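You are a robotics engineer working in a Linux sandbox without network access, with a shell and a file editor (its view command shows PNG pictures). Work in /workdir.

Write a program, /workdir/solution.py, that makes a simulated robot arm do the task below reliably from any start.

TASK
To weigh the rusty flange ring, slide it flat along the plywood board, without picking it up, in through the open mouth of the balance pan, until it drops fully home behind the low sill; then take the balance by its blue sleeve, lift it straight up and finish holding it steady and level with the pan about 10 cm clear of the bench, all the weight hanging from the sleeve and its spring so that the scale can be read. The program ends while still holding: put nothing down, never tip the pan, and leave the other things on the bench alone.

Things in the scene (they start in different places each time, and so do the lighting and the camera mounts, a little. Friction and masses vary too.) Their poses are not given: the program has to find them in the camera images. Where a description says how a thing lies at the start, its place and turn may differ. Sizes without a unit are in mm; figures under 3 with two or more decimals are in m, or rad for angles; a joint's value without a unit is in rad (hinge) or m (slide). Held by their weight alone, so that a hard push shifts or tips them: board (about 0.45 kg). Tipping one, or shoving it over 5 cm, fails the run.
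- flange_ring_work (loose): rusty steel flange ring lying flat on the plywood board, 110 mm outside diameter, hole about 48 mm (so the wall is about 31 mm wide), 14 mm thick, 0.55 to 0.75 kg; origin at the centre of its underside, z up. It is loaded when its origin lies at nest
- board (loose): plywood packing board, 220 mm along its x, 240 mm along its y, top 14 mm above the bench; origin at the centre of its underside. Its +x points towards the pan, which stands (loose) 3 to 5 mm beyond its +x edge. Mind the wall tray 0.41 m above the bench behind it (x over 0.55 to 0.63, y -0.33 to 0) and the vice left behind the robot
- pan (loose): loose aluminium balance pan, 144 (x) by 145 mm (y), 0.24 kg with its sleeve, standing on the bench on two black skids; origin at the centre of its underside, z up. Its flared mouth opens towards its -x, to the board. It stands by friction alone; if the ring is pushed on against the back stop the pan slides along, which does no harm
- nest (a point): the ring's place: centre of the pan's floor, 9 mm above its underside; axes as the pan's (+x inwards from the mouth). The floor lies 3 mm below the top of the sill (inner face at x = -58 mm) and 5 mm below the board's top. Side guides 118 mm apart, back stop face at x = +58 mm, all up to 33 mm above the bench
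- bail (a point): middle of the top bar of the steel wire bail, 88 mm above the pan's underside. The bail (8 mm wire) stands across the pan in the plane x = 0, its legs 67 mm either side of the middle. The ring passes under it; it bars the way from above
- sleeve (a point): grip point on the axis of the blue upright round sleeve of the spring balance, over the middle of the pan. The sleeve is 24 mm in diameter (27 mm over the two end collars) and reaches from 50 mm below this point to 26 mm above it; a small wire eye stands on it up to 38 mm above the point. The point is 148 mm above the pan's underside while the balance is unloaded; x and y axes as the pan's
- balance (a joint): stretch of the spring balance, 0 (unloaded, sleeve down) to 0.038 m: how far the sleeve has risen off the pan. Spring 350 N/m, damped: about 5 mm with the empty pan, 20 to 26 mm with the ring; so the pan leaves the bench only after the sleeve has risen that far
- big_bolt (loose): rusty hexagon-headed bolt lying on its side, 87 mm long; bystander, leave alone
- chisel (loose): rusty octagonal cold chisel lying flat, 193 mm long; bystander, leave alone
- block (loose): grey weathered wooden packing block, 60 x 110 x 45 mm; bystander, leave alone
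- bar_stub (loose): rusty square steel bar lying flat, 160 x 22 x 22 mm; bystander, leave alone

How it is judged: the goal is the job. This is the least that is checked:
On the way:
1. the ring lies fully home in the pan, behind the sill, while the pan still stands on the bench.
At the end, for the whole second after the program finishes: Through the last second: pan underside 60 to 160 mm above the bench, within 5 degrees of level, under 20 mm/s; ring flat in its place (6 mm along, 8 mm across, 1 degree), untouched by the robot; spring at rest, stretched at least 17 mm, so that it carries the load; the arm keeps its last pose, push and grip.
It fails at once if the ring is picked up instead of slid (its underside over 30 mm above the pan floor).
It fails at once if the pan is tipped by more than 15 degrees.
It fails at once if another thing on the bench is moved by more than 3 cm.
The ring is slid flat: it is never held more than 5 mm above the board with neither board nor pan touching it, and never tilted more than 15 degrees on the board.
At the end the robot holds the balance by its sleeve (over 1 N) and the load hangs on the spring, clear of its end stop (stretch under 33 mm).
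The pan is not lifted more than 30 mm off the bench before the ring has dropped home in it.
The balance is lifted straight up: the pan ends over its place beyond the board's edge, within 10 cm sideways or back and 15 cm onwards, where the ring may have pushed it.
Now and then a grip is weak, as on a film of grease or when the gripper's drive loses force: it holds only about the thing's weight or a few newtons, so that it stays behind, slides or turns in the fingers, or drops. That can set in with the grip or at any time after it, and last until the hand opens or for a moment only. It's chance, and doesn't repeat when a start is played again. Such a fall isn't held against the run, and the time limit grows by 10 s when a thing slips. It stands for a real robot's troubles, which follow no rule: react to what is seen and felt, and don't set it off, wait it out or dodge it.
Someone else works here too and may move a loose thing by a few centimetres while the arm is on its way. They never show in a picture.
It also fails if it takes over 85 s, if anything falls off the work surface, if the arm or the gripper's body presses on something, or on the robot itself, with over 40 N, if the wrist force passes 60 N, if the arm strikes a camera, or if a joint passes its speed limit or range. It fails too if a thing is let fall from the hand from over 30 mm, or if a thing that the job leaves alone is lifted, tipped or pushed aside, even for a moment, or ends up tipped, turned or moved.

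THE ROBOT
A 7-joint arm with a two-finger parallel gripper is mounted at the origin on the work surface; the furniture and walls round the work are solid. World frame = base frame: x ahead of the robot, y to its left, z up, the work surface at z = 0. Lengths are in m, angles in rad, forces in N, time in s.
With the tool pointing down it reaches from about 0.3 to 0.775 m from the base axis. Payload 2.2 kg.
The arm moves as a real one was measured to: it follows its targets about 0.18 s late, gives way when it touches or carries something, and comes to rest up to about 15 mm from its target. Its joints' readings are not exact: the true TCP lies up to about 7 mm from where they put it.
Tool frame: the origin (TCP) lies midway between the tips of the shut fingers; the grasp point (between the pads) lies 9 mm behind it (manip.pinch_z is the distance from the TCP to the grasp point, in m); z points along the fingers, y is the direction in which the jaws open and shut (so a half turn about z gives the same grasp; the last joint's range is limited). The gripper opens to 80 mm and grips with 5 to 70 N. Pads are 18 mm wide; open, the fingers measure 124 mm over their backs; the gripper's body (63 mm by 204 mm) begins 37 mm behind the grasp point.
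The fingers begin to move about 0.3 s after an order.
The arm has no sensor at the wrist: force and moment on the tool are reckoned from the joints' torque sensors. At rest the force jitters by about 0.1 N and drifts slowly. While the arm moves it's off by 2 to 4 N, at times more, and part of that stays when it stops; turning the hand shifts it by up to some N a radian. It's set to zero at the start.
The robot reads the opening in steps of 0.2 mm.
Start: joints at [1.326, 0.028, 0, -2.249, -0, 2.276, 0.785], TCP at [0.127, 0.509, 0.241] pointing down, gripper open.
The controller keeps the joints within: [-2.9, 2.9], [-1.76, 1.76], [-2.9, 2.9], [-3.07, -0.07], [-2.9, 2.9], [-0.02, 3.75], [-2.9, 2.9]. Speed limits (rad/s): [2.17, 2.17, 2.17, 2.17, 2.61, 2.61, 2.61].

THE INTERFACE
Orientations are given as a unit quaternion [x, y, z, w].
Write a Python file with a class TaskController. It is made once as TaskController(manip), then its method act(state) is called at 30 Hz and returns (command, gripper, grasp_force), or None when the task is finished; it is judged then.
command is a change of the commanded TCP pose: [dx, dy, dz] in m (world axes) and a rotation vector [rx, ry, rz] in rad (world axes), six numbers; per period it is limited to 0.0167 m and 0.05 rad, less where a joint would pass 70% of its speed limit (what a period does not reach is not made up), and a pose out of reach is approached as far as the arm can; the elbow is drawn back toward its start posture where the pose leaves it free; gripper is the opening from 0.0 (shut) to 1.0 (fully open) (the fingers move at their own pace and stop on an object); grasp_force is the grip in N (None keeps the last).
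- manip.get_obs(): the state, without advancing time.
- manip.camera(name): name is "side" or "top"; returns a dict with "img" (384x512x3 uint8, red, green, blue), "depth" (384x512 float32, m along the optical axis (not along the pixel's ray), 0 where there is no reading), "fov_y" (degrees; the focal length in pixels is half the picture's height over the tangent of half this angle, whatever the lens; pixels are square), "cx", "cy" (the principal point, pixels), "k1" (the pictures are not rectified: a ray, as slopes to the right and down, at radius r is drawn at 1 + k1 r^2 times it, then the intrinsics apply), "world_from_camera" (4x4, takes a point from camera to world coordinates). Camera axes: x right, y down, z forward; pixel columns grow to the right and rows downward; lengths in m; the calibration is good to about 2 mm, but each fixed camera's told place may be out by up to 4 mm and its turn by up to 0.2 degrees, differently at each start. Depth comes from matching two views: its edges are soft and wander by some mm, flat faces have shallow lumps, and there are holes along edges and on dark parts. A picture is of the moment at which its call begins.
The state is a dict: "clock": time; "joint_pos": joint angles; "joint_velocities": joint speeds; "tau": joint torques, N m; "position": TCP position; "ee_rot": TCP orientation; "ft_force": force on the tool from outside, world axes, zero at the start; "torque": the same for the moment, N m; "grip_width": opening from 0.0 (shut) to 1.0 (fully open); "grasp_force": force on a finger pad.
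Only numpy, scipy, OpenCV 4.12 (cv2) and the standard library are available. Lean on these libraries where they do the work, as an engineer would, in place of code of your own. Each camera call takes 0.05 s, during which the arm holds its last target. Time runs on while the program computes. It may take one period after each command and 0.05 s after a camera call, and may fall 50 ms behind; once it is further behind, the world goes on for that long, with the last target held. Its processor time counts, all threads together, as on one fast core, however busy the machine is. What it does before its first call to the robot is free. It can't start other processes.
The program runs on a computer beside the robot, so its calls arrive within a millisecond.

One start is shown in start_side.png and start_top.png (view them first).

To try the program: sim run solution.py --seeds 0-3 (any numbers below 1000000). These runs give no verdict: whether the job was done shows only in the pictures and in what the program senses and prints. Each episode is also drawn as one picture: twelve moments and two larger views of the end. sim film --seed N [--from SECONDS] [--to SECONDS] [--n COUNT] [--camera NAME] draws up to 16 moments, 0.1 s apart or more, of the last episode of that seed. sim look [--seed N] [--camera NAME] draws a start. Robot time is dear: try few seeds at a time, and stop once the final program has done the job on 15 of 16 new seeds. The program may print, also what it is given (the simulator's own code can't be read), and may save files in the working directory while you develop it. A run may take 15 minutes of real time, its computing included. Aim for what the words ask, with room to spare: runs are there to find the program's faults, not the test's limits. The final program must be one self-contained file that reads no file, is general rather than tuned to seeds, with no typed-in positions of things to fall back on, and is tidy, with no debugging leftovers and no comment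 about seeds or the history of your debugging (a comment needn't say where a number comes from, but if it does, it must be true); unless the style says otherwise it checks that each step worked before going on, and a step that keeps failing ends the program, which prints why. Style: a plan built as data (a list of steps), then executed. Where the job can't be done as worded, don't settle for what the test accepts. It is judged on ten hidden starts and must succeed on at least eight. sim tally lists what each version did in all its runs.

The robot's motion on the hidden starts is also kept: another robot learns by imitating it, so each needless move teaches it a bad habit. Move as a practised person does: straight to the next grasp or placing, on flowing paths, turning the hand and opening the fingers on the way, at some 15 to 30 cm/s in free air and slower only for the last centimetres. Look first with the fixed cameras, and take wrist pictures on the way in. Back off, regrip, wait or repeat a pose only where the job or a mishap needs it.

View /workdir/start_side.png

View /workdir/start_top.png

```bash
cd /workdir; ls -la; sim --help; sim run --help; sim look --help; sim film --help; nproc; python3 -c "import scipy,cv2,numpy,sys;print(sys.version,scipy.__version__,numpy.__version__)"; python3 -c "import matplotlib"
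```

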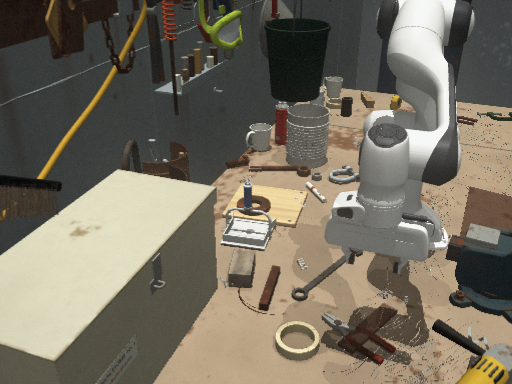

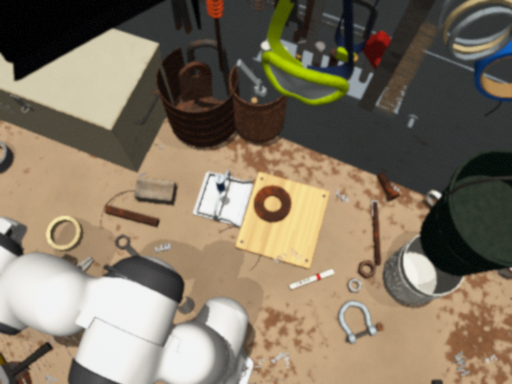

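```text
total 628
drwxr-xr-x  3 agent agent   4096 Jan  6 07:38 .
drwxr-xr-x 23 root  root    4096 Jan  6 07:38 ..
drwxr-xr-x  2 agent agent   4096 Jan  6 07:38 pics
-rw-r--r--  1 agent agent 333348 Jan  1  1970 start_side.png
-rw-r--r--  1 agent agent 294238 Jan  1  1970 start_top.png
usage: sim [-h] {run,look,film,tally} ...

positional arguments:
  {run,look,film,tally}

options:
  -h, --help            show this help message and exit
usage: sim run [-h] [--seeds SEEDS] [--film] program

positional arguments:
  program

options:
  -h, --help     show this help message and exit
  --seeds SEEDS
  --film
usage: sim look [-h] [--seed SEED] [--camera CAMERA]

options:
  -h, --help       show this help message and exit
  --seed SEED
  --camera CAMERA
usage: sim film [-h] [--seed SEED] [--from START] [--to STOP] [--n N]
                [--camera CAMERA]

options:
  -h, --help       show this help message and exit
  --seed SEED
  --from START
  --to STOP
  --n N
  --camera CAMERA
4
3.13.15 (main, Aug  5 2026, 12:25:43) [GCC 15.3.0] 1.16.1 2.3.5
Traceback (most recent call last):
  File "<string>", line 1, in <module>
    import matplotlib
ModuleNotFoundError: No module named 'matplotlib'
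```

```bash
cd /workdir; mkdir -p dev data; cat > dev/cap.py <<'E'
import numpy as np, pickle, os, time
class TaskController:
    def __init__(s, manip):
        s.m=manip
    def act(s, st):
        d={n:s.m.camera(n) for n in ("side","top")}
        d['st']=st
        d['side2']=s.m.camera('side'); d['top2']=s.m.camera('top')
        k=len(os.listdir('/workdir/data'))
        pickle.dump(d,open('/workdir/data/cap_%d_%d.pkl'%(time.time()*1000,os.getpid()),'wb'))
        print(st, s.m.pinch_z, [x for x in dir(s.m) if not x.startswith('_')])
        for n in ("side","top"):
            print({k:v for k,v in d[n].items() if k not in('img','depth')})
        return None
E
sim run dev/cap.py --seeds 0-5; ls data pics; sim tally
```

```text
seed 0: ran (1.5 s)
  peaks (forces smoothed over 0.04 s; joint_speed as a share of its limit): {'wrist_N': 0.05, 'joint_speed': 0.0}
  printed:
    {'clock': 0.0, 'joint_pos': array([ 1.32589488e+00,  2.66440359e-02,  8.64807774e-05, -2.24794230e+00,
           -1.26824859e-07,  2.27616419e+00,  7.85409297e-01]), 'joint_velocities': array([-0.00181127, -0.00083113, -0.00138558,  0.00014529,  0.00083568,
            0.00309486,  0.00065042]), 'tau': array([-1.84198187e-02, -2.89044744e+01,  3.96630000e-02,  2.06920463e+01,
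            4.75012273e-01,  2.21227534e+00,  2.20215278e-01]), 'position': array([0.1273401 , 0.50971576, 0.24203575]), 'ee_rot': array([ 7.88158587e-01,  6.15471705e-01,  6.21114188e-04, -4.86439567e-04]), 'ft_force': array([0., 0., 0.]), 'torque': array([-0.00156379, -0.00101152, -0.00235219]), 'grasp_force': 0.0, 'grip_width': 1.0002484472049689} 0.0088 ['MotionError', 'camera', 'get_obs', 'pinch_z']
    {'fov_y': 40.072216861393386, 'cx': 257.2971771224134, 'cy': 190.5939743620138, 'k1': 0.005702047964639423, 'world_from_camera': array([[-0.99183887, -0.04757968,  0.11828706,  0.21683666],
           [-0.12678496,  0.46602544, -0.87564026,  1.41132492],
           [-0.01346209, -0.88349107, -0.46825453,  0.89527195],
           [ 0.        ,  0.        ,  0.        ,  1.        ]])}
    {'fov_y': 43.27533775682466, 'cx': 256.09401266861784, 'cy': 195.94660360601745, 'k1': -0.10501061920087124, 'world_from_camera': array([[ 0.13038541, -0.93700092,  0.32408165,  0.00807546],
           [-0.9914615 , -0.12386061,  0.04077554, -0.08027767],
           [ 0.00193424, -0.32663102, -0.94514996,  1.35247258],
           [ 0.        ,  0.        ,  0.        ,  1.        ]])}
seed 1: ran (1.5 s)
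  peaks (forces smoothed over 0.04 s; joint_speed as a share of its limit): {'wrist_N': 0.05, 'joint_speed': 0.0}
  printed:
    {'clock': 0.0, 'joint_pos': array([ 1.32590081e+00,  2.66494737e-02,  7.82059672e-05, -2.24794821e+00,
            1.54931946e-06,  2.27617988e+00,  7.85397569e-01]), 'joint_velocities': array([-0.00153873, -0.00013897,  0.00217029,  0.00175765,  0.00106964,
            0.00168014,  0.00118438]), 'tau': array([-1.54390102e-02, -2.88822944e+01,  5.03257571e-02,  2.07184492e+01,
            4.94769977e-01,  2.22079403e+00,  2.19867998e-01]), 'position': array([0.12734127, 0.50971604, 0.24203172]), 'ee_rot': array([ 7.88156030e-01,  6.15474977e-01,  6.22506769e-04, -4.88190549e-04]), 'ft_force': array([0., 0., 0.]), 'torque': array([ 0.00232116, -0.00531071,  0.00157123]), 'grasp_force': 0.0, 'grip_width': 1.0002484472049689} 0.0088 ['MotionError', 'camera', 'get_obs', 'pinch_z']
    {'fov_y': 40.072216861393386, 'cx': 257.2971771224134, 'cy': 190.5939743620138, 'k1': 0.005702047964639423, 'world_from_camera': array([[-0.99335024, -0.04844159,  0.10444475,  0.23436317],
           [-0.11486406,  0.47879357, -0.87038093,  1.41652442],
           [-0.00784483, -0.87659006, -0.48117391,  0.91823417],
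           [ 0.        ,  0.        ,  0.        ,  1.        ]])}
    {'fov_y': 43.27533775682466, 'cx': 256.09401266861784, 'cy': 195.94660360601745, 'k1': -0.10501061920087124, 'world_from_camera': array([[ 0.08990515, -0.94933163,  0.30114202,  0.01032524],
           [-0.99591686, -0.08321513,  0.03499778, -0.09172323],
           [-0.00816493, -0.3030589 , -0.95293685,  1.34957682],
           [ 0.        ,  0.        ,  0.        ,  1.        ]])}
seed 2: ran (1.5 s)
  peaks (forces smoothed over 0.04 s; joint_speed as a share of its limit): {'wrist_N': 0.05, 'joint_speed': 0.0}
  printed:
    {'clock': 0.0, 'joint_pos': array([ 1.32590880e+00,  2.66496768e-02,  8.20221623e-05, -2.24794285e+00,
           -4.90619959e-06,  2.27618464e+00,  7.85401523e-01]), 'joint_velocities': array([ 0.00121434,  0.00060466,  0.0012749 , -0.00121346,  0.00083956,
            0.00072915,  0.00060825]), 'tau': array([-1.88199553e-02, -2.89026531e+01,  1.71759236e-02,  2.06918044e+01,
            4.81088734e-01,  2.21378067e+00,  1.96224051e-01]), 'position': array([0.12733671, 0.50972047, 0.24203436]), 'ee_rot': array([ 7.88152325e-01,  6.15479714e-01,  6.27890489e-04, -4.89347076e-04]), 'ft_force': array([0., 0., 0.]), 'torque': array([ 0.00058458,  0.00304978, -0.00166102]), 'grasp_force': 0.0, 'grip_width': 1.0002484472049689} 0.0088 ['MotionError', 'camera', 'get_obs', 'pinch_z']
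    {'fov_y': 40.072216861393386, 'cx': 257.2971771224134, 'cy': 190.5939743620138, 'k1': 0.005702047964639423, 'world_from_camera': array([[-0.99182757, -0.04189336,  0.12051152,  0.23888894],
           [-0.12579683,  0.47871753, -0.86891005,  1.41023967],
           [-0.02128942, -0.87696891, -0.4800753 ,  0.9129675 ],
           [ 0.        ,  0.        ,  0.        ,  1.        ]])}
    {'fov_y': 43.27533775682466, 'cx': 256.09401266861784, 'cy': 195.94660360601745, 'k1': -0.10501061920087124, 'world_from_camera': array([[ 0.10787462, -0.94253574,  0.31621107, -0.00515612],
           [-0.99410984, -0.09893132,  0.04425185, -0.09829134],
           [-0.01042577, -0.31912219, -0.94765623,  1.37621129],
           [ 0.        ,  0.        ,  0.        ,  1.        ]])}
seed 3: ran (1.5 s)
  peaks (forces smoothed over 0.04 s; joint_speed as a share of its limit): {'wrist_N': 0.05, 'joint_speed': 0.0}
  printed:
    {'clock': 0.0, 'joint_pos': array([ 1.32590304e+00,  2.66486092e-02,  7.60958055e-05, -2.24794353e+00,
            9.53519752e-06,  2.27617676e+00,  7.85403394e-01]), 'joint_velocities': array([ 2.41470871e-04,  9.72502809e-04, -2.09836243e-04, -7.79515573e-04,
           -6.34092328e-05, -8.68607267e-04,  3.65202860e-04]), 'tau': array([ 3.69857343e-03, -2.88931815e+01,  2.87558815e-02,  2.06715484e+01,
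            4.80512093e-01,  2.22665452e+00,  2.24497069e-01]), 'position': array([0.12734068, 0.50971751, 0.24203393]), 'ee_rot': array([ 7.88159376e-01,  6.15470690e-01,  6.21602613e-04, -4.91311581e-04]), 'ft_force': array([0., 0., 0.]), 'torque': array([-0.00154483, -0.0021476 , -0.00328405]), 'grasp_force': 0.0, 'grip_width': 1.0002484472049689} 0.0088 ['MotionError', 'camera', 'get_obs', 'pinch_z']
    {'fov_y': 40.072216861393386, 'cx': 257.2971771224134, 'cy': 190.5939743620138, 'k1': 0.005702047964639423, 'world_from_camera': array([[-0.98725954, -0.09702251,  0.12611598,  0.2164953 ],
           [-0.1572639 ,  0.47431707, -0.86619362,  1.4068899 ],
           [ 0.02422132, -0.8749914 , -0.48353219,  0.90931473],
           [ 0.        ,  0.        ,  0.        ,  1.        ]])}
    {'fov_y': 43.27533775682466, 'cx': 256.09401266861784, 'cy': 195.94660360601745, 'k1': -0.10501061920087124, 'world_from_camera': array([[ 0.14536979, -0.9406194 ,  0.30676176,  0.01032691],
           [-0.98937564, -0.13762204,  0.04686166, -0.09884197],
           [-0.00186181, -0.31031488, -0.950632  ,  1.37155011],
           [ 0.        ,  0.        ,  0.        ,  1.        ]])}
seed 4: ran (1.5 s)
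  peaks (forces smoothed over 0.04 s; joint_speed as a share of its limit): {'wrist_N': 0.05, 'joint_speed': 0.0}
  printed:
    {'clock': 0.0, 'joint_pos': array([ 1.32590221e+00,  2.66497235e-02,  8.03466396e-05, -2.24793877e+00,
            2.78704752e-06,  2.27617635e+00,  7.85390518e-01]), 'joint_velocities': array([-0.00048636, -0.00088689, -0.00069768,  0.00058486,  0.00065141,
           -0.00010793,  0.00036037]), 'tau': array([-1.08602604e-02, -2.89206035e+01,  2.06505727e-02,  2.06958719e+01,
            4.70422115e-01,  2.24298025e+00,  1.90850938e-01]), 'position': array([0.12734006, 0.50971945, 0.24203537]), 'ee_rot': array([ 7.88153016e-01,  6.15478832e-01,  6.24428598e-04, -4.90323985e-04]), 'ft_force': array([0., 0., 0.]), 'torque': array([ 0.00609986, -0.00438117,  0.00655055]), 'grasp_force': 0.0, 'grip_width': 1.0002484472049689} 0.0088 ['MotionError', 'camera', 'get_obs', 'pinch_z']
    {'fov_y': 40.072216861393386, 'cx': 257.2971771224134, 'cy': 190.5939743620138, 'k1': 0.005702047964639423, 'world_from_camera': array([[-0.98777164, -0.09306228,  0.12508633,  0.22347271],
           [-0.15414969,  0.46281775, -0.87294765,  1.41848342],
           [ 0.02334632, -0.88155495, -0.47150378,  0.91874044],
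           [ 0.        ,  0.        ,  0.        ,  1.        ]])}
    {'fov_y': 43.27533775682466, 'cx': 256.09401266861784, 'cy': 195.94660360601745, 'k1': -0.10501061920087124, 'world_from_camera': array([[ 0.07379541, -0.9427115 ,  0.32534484,  0.01210518],
           [-0.99722898, -0.06667574,  0.03299556, -0.09322613],
           [-0.00941268, -0.32687822, -0.94501959,  1.34704869],
           [ 0.        ,  0.        ,  0.        ,  1.        ]])}
seed 5: ran (1.5 s)
  peaks (forces smoothed over 0.04 s; joint_speed as a share of its limit): {'wrist_N': 0.05, 'joint_speed': 0.0}
  printed:
    {'clock': 0.0, 'joint_pos': array([ 1.32590349e+00,  2.66434319e-02,  7.88037982e-05, -2.24795258e+00,
            3.91421262e-06,  2.27616890e+00,  7.85388721e-01]), 'joint_velocities': array([-0.00086165, -0.00171136,  0.00072473,  0.00011624,  0.00075812,
           -0.00208525, -0.00072023]), 'tau': array([-1.60901850e-03, -2.89259907e+01,  4.09789368e-02,  2.06613390e+01,
            4.66419673e-01,  2.20827229e+00,  2.29266620e-01]), 'position': array([0.12733847, 0.509713  , 0.24203202]), 'ee_rot': array([ 7.88152773e-01,  6.15479153e-01,  6.18278191e-04, -4.86038478e-04]), 'ft_force': array([0., 0., 0.]), 'torque': array([-0.00051551,  0.00137985,  0.00221192]), 'grasp_force': 0.0, 'grip_width': 1.0002484472049689} 0.0088 ['MotionError', 'camera', 'get_obs', 'pinch_z']
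    {'fov_y': 40.072216861393386, 'cx': 257.2971771224134, 'cy': 190.5939743620138, 'k1': 0.005702047964639423, 'world_from_camera': array([[-0.99391911, -0.03586357,  0.10410865,  0.24641932],
           [-0.10844371,  0.48280247, -0.86898892,  1.40652648],
           [-0.01909887, -0.87499462, -0.48375578,  0.90300463],
           [ 0.        ,  0.        ,  0.        ,  1.        ]])}
    {'fov_y': 43.27533775682466, 'cx': 256.09401266861784, 'cy': 195.94660360601745, 'k1': -0.10501061920087124, 'world_from_camera': array([[ 0.09906179, -0.93903287,  0.32924768, -0.01410403],
           [-0.99506527, -0.09160321,  0.03813093, -0.09267923],
           [-0.00564605, -0.33140025, -0.94347337,  1.37646926],
           [ 0.        ,  0.        ,  0.        ,  1.        ]])}
6 run
data:
cap_1799221159310_872.pkl
cap_1799221159317_869.pkl
cap_1799221159484_870.pkl
cap_1799221159538_871.pkl
cap_1799221166710_907.pkl
cap_1799221166809_904.pkl

pics:
version 1, dev/cap.py: 6 runs, on seeds 0-5; peak wrist force 0 N, highest fall 0 mm, largest shift of a thing to be left alone 0 mm
The program as it stands hasn't run.
```

```bash
cd /workdir; cat > dev/common.py <<'E'
import numpy as np, pickle, glob, cv2
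def load(p='cap_*'): return [pickle.load(open(f,'rb')) for f in sorted(glob.glob('/workdir/data/'+p+'.pkl'))]
def proj(c,P):
    T=np.linalg.inv(c['world_from_camera']); p=P@T[:3,:3].T+T[:3,3]
    f=192/np.tan(np.radians(c['fov_y'])/2); s=p[...,:2]/p[...,2:]
    s=s*(1+c['k1']*(s**2).sum(-1,keepdims=True))
    return s*f+[c['cx'],c['cy']]
def cloud(c):
    f=192/np.tan(np.radians(c['fov_y'])/2)
    u,v=np.meshgrid(np.arange(512),np.arange(384)); d=np.stack([(u-c['cx'])/f,(v-c['cy'])/f],-1); s=d.copy()
    for _ in range(8): s=d/(1+c['k1']*(s**2).sum(-1,keepdims=True))
    p=np.concatenate([s,np.ones_like(s[...,:1])],-1)*c['depth'][...,None]
    T=c['world_from_camera']; return p@T[:3,:3].T+T[:3,3]
E
cat > dev/v1.py <<'E'
from common import *
D=load()
for n in ('top','side'):
  ims=[];zs=[]
  for d in D:
    c=d[n]; u,v=proj(c,np.array([0.5,0.0,0.03])).astype(int)
    P=cloud(c); z=cv2.applyColorMap(np.clip((P[...,2]+0.01)/0.07*255,0,255).astype(np.uint8),cv2.COLORMAP_JET); z[c['depth']==0]=0
    s=(slice(v-75,v+75),slice(u-100,u+100))
    ims.append(cv2.resize(c['img'][s][...,::-1],None,fx=3,fy=3,interpolation=cv2.INTER_CUBIC))
    zs.append(cv2.resize(z[s],None,fx=3,fy=3,interpolation=cv2.INTER_NEAREST))
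  cv2.imwrite(f'../pics/{n}_c.png',np.vstack([np.hstack(ims[:3]),np.hstack(ims[3:])]))
  cv2.imwrite(f'../pics/{n}_z.png',np.vstack([np.hstack(zs[:3]),np.hstack(zs[3:])]))
E
cd dev; python3 v1.py
```

View /workdir/pics/top_c.png

View /workdir/pics/top_z.png

View /workdir/pics/side_c.png

View /workdir/pics/side_z.png

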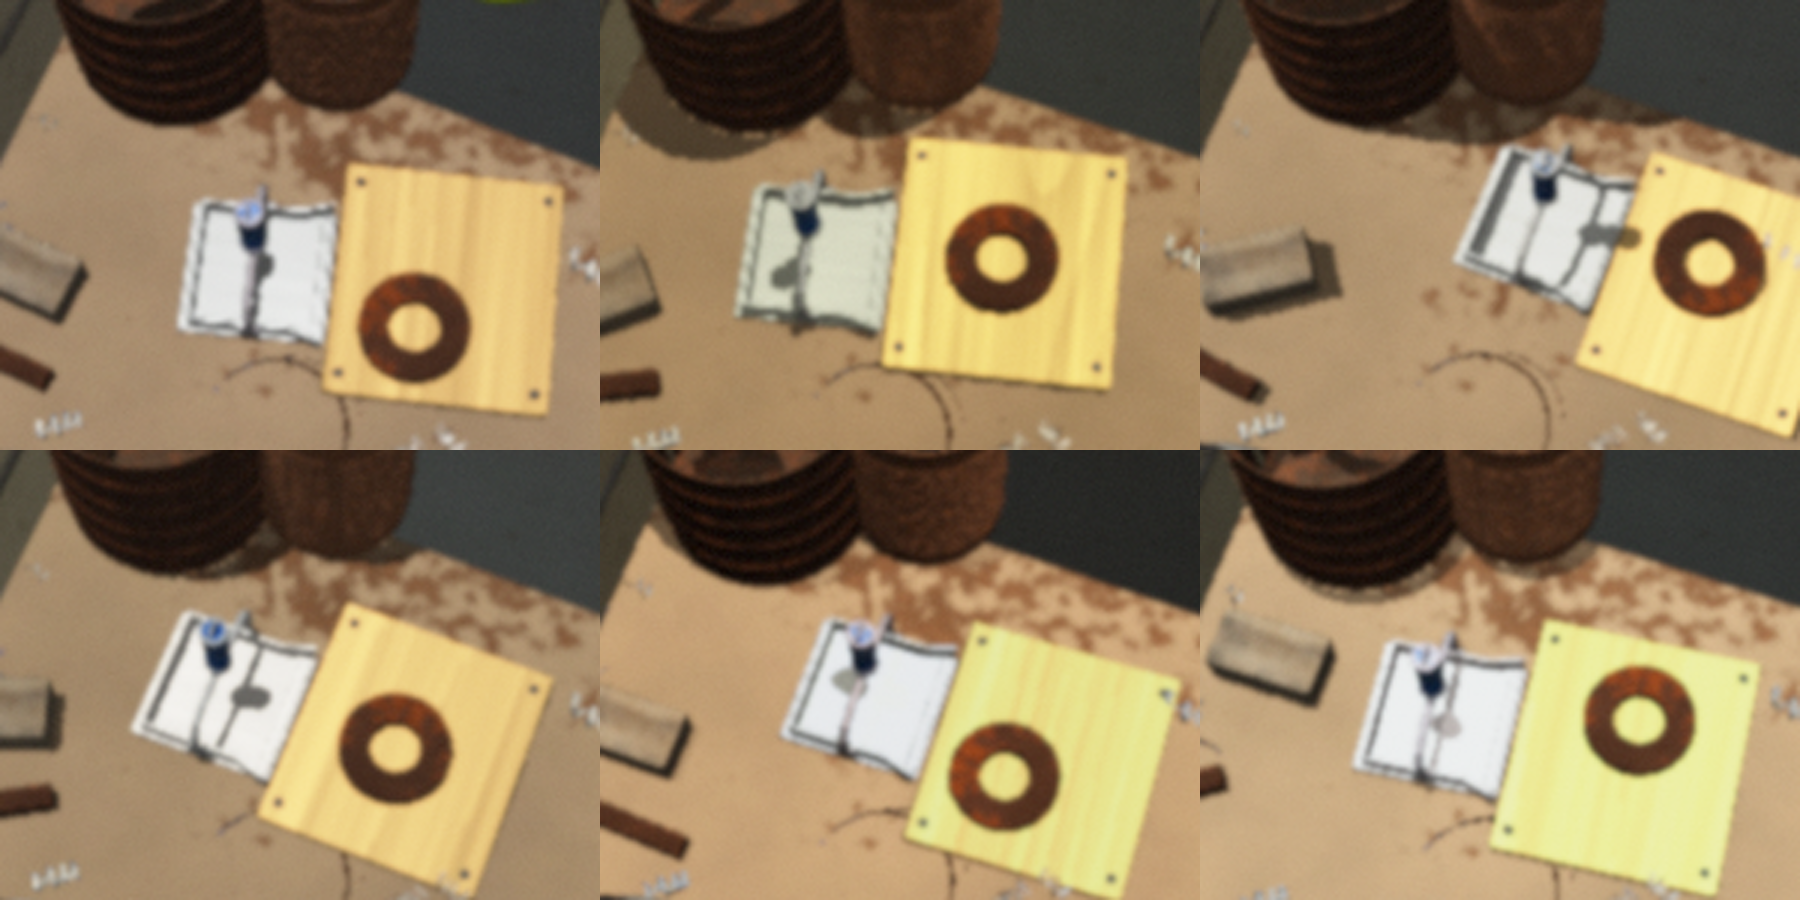

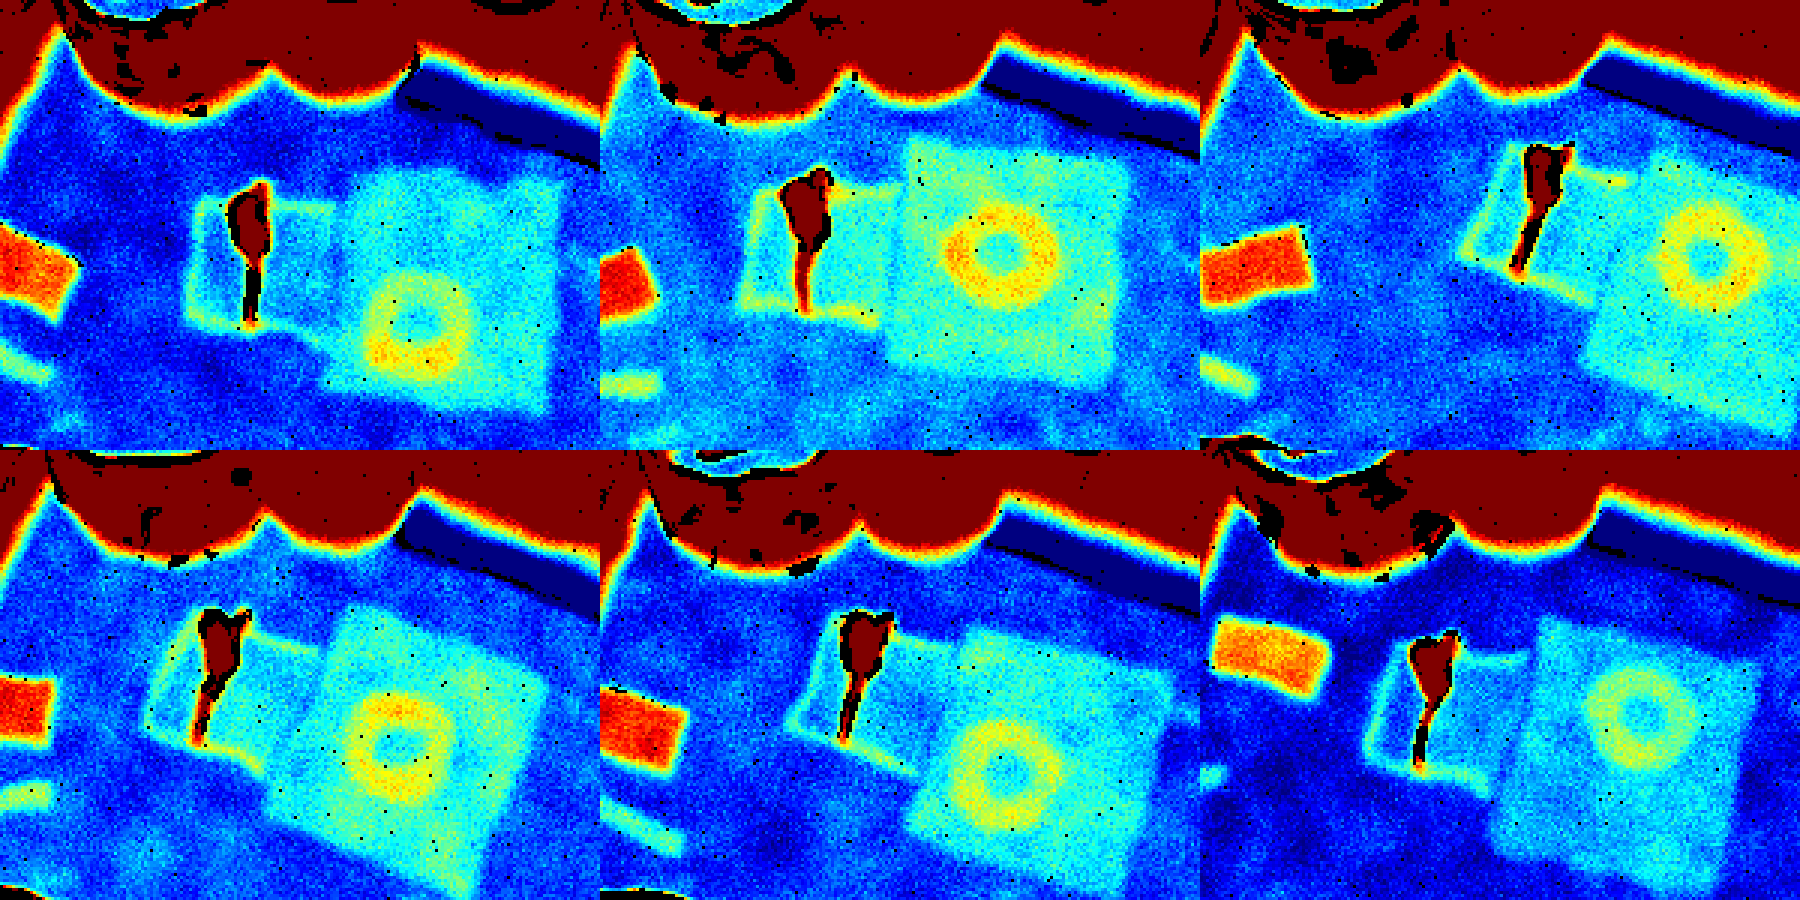

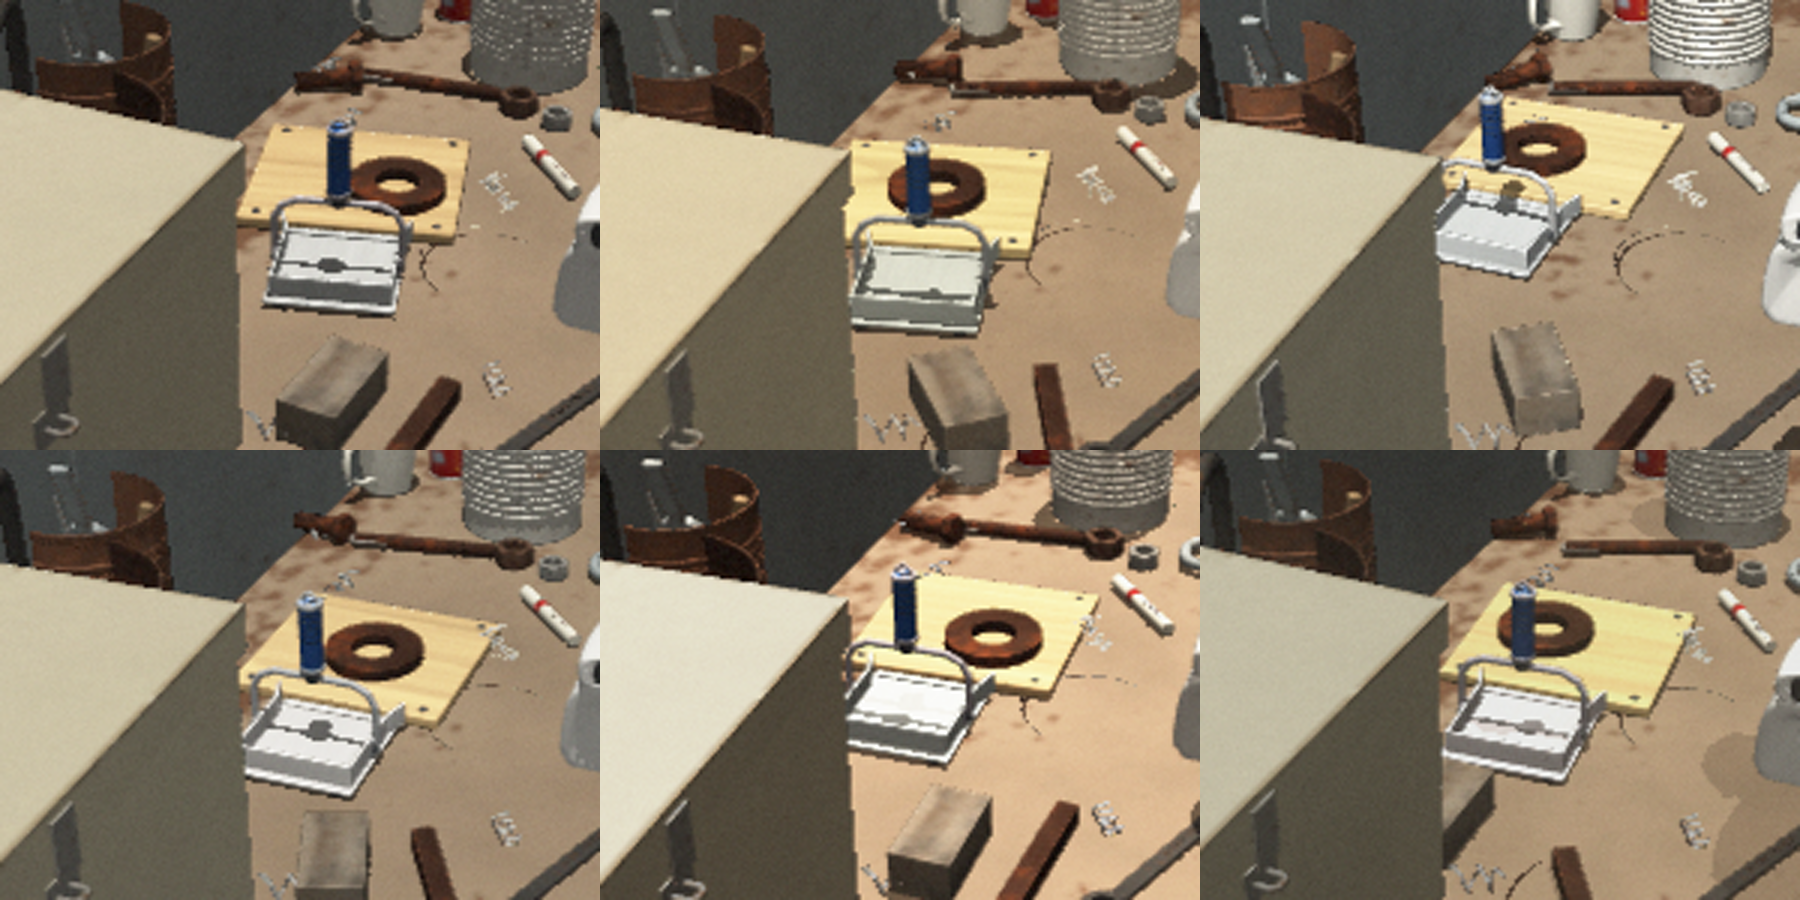

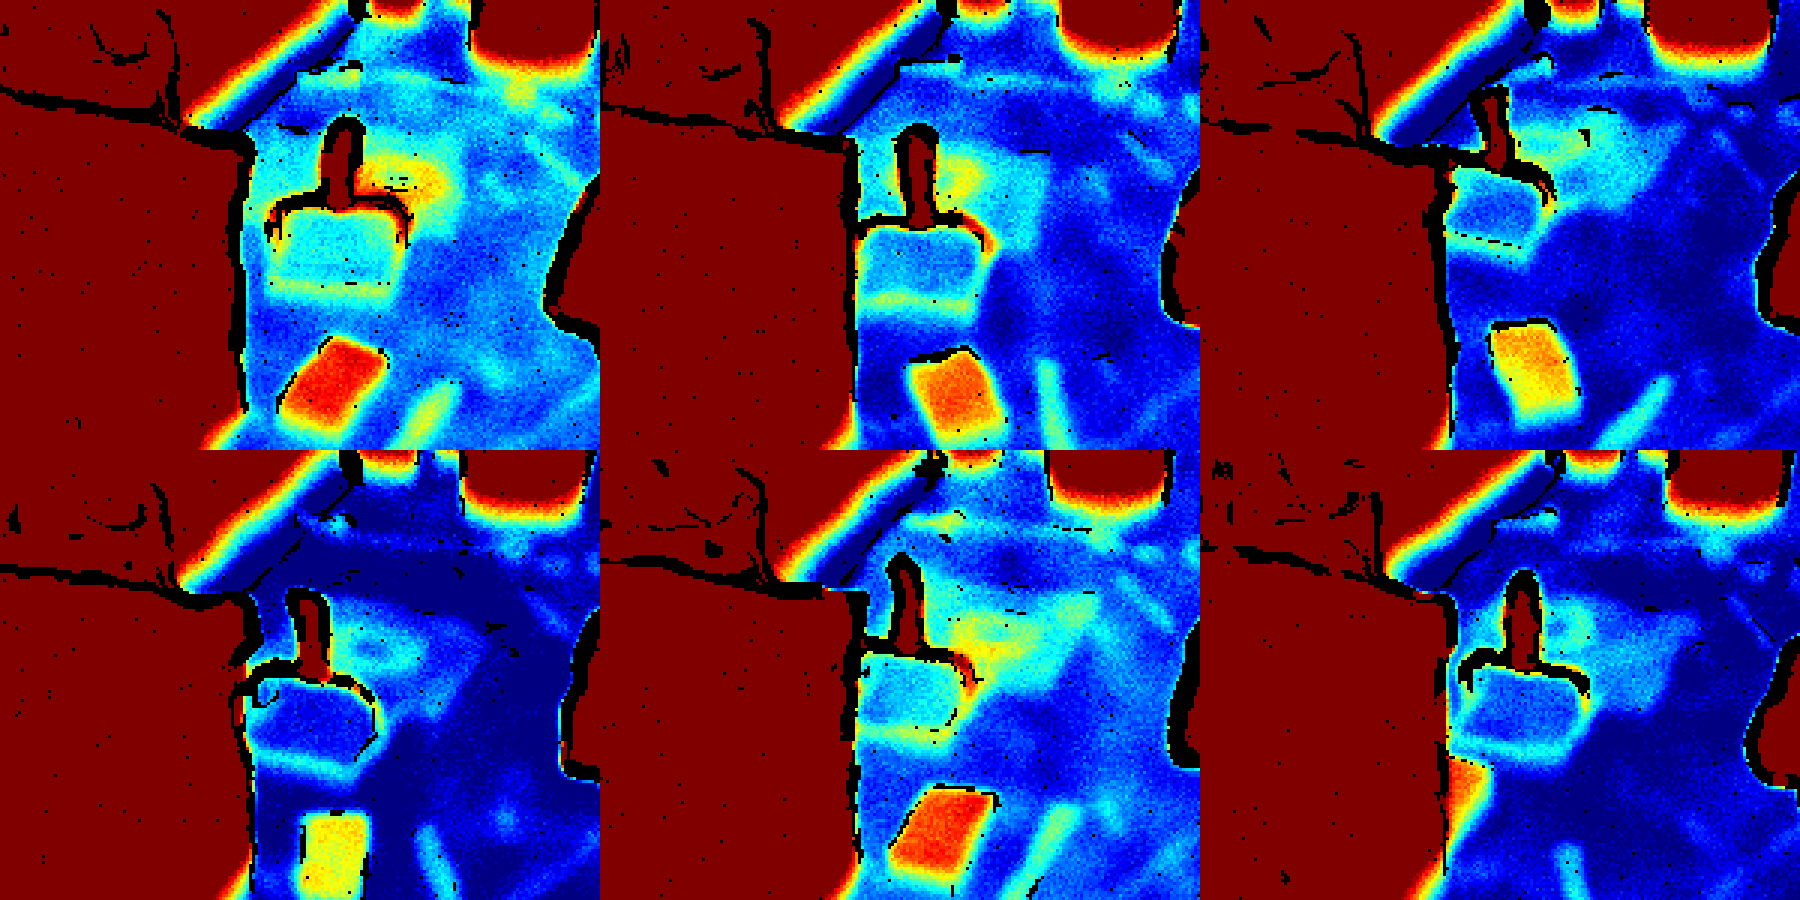

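```bash
cd /workdir/dev; cat > v2.py <<'E'
from common import *
D=load()
res=0.002
H=np.full((600,750),-1.0);C=np.zeros((600,750,3),np.uint8)
for d in D[:6]:
  for n in ('top','side'):
    c=d[n];P=cloud(c); m=(c['depth']>0)&(P[...,2]<0.7)
    p=P[m];col=c['img'][m]
    o=np.argsort(p[:,2]);p=p[o];col=col[o]
    r=((1.0-p[:,0])/res).astype(int);q=((0.75-p[:,1])/res).astype(int)
    k=(r>=0)&(r<600)&(q>=0)&(q<750)
    r,q,p,col=r[k],q[k],p[k],col[k]
    k=p[:,2]>H[r,q]
    H[r[k],q[k]]=p[k,2];C[r[k],q[k]]=col[k,::-1]
Z=cv2.applyColorMap(np.clip(H/0.6*255,0,255).astype(np.uint8),cv2.COLORMAP_TURBO);Z[H==-1]=0
for I in (Z,C):
  for x in np.arange(-0.1,1,0.1):
    r=int((1-x)/res);cv2.line(I,(0,r),(750,r),(128,128,128),1);cv2.putText(I,'%.1f'%x,(0,r),0,0.4,(255,255,255))
  for y in np.arange(-0.7,0.75,0.1):
    q=int((0.75-y)/res);cv2.line(I,(q,0),(q,600),(128,128,128),1);cv2.putText(I,'%.1f'%y,(q,10),0,0.4,(255,255,255))
cv2.imwrite('../pics/map.png',cv2.resize(np.hstack([Z,C]),None,fx=1.3,fy=1.3))
# ortho
ims=[]
for d in D:
    c=d['top'];x,y=np.meshgrid(0.7-np.arange(450)*0.001,0.25-np.arange(600)*0.001,indexing='ij')
    uv=proj(c,np.stack([x,y,x*0+0.014],-1)).astype(np.float32)
    ims.append(cv2.remap(c['img'][...,::-1].copy(),uv[...,0],uv[...,1],cv2.INTER_CUBIC))
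cv2.imwrite('../pics/ortho.png',np.vstack([np.hstack(ims[:3]),np.hstack(ims[3:])]))
E
python3 v2.py; sim look --seed 0 --camera foo; ls ../pics
```

View /workdir/pics/map.png

View /workdir/pics/ortho.png

```text
map.png
ortho.png
side_c.png
side_z.png
top_c.png
top_z.png
refused: cameras: side, top
```

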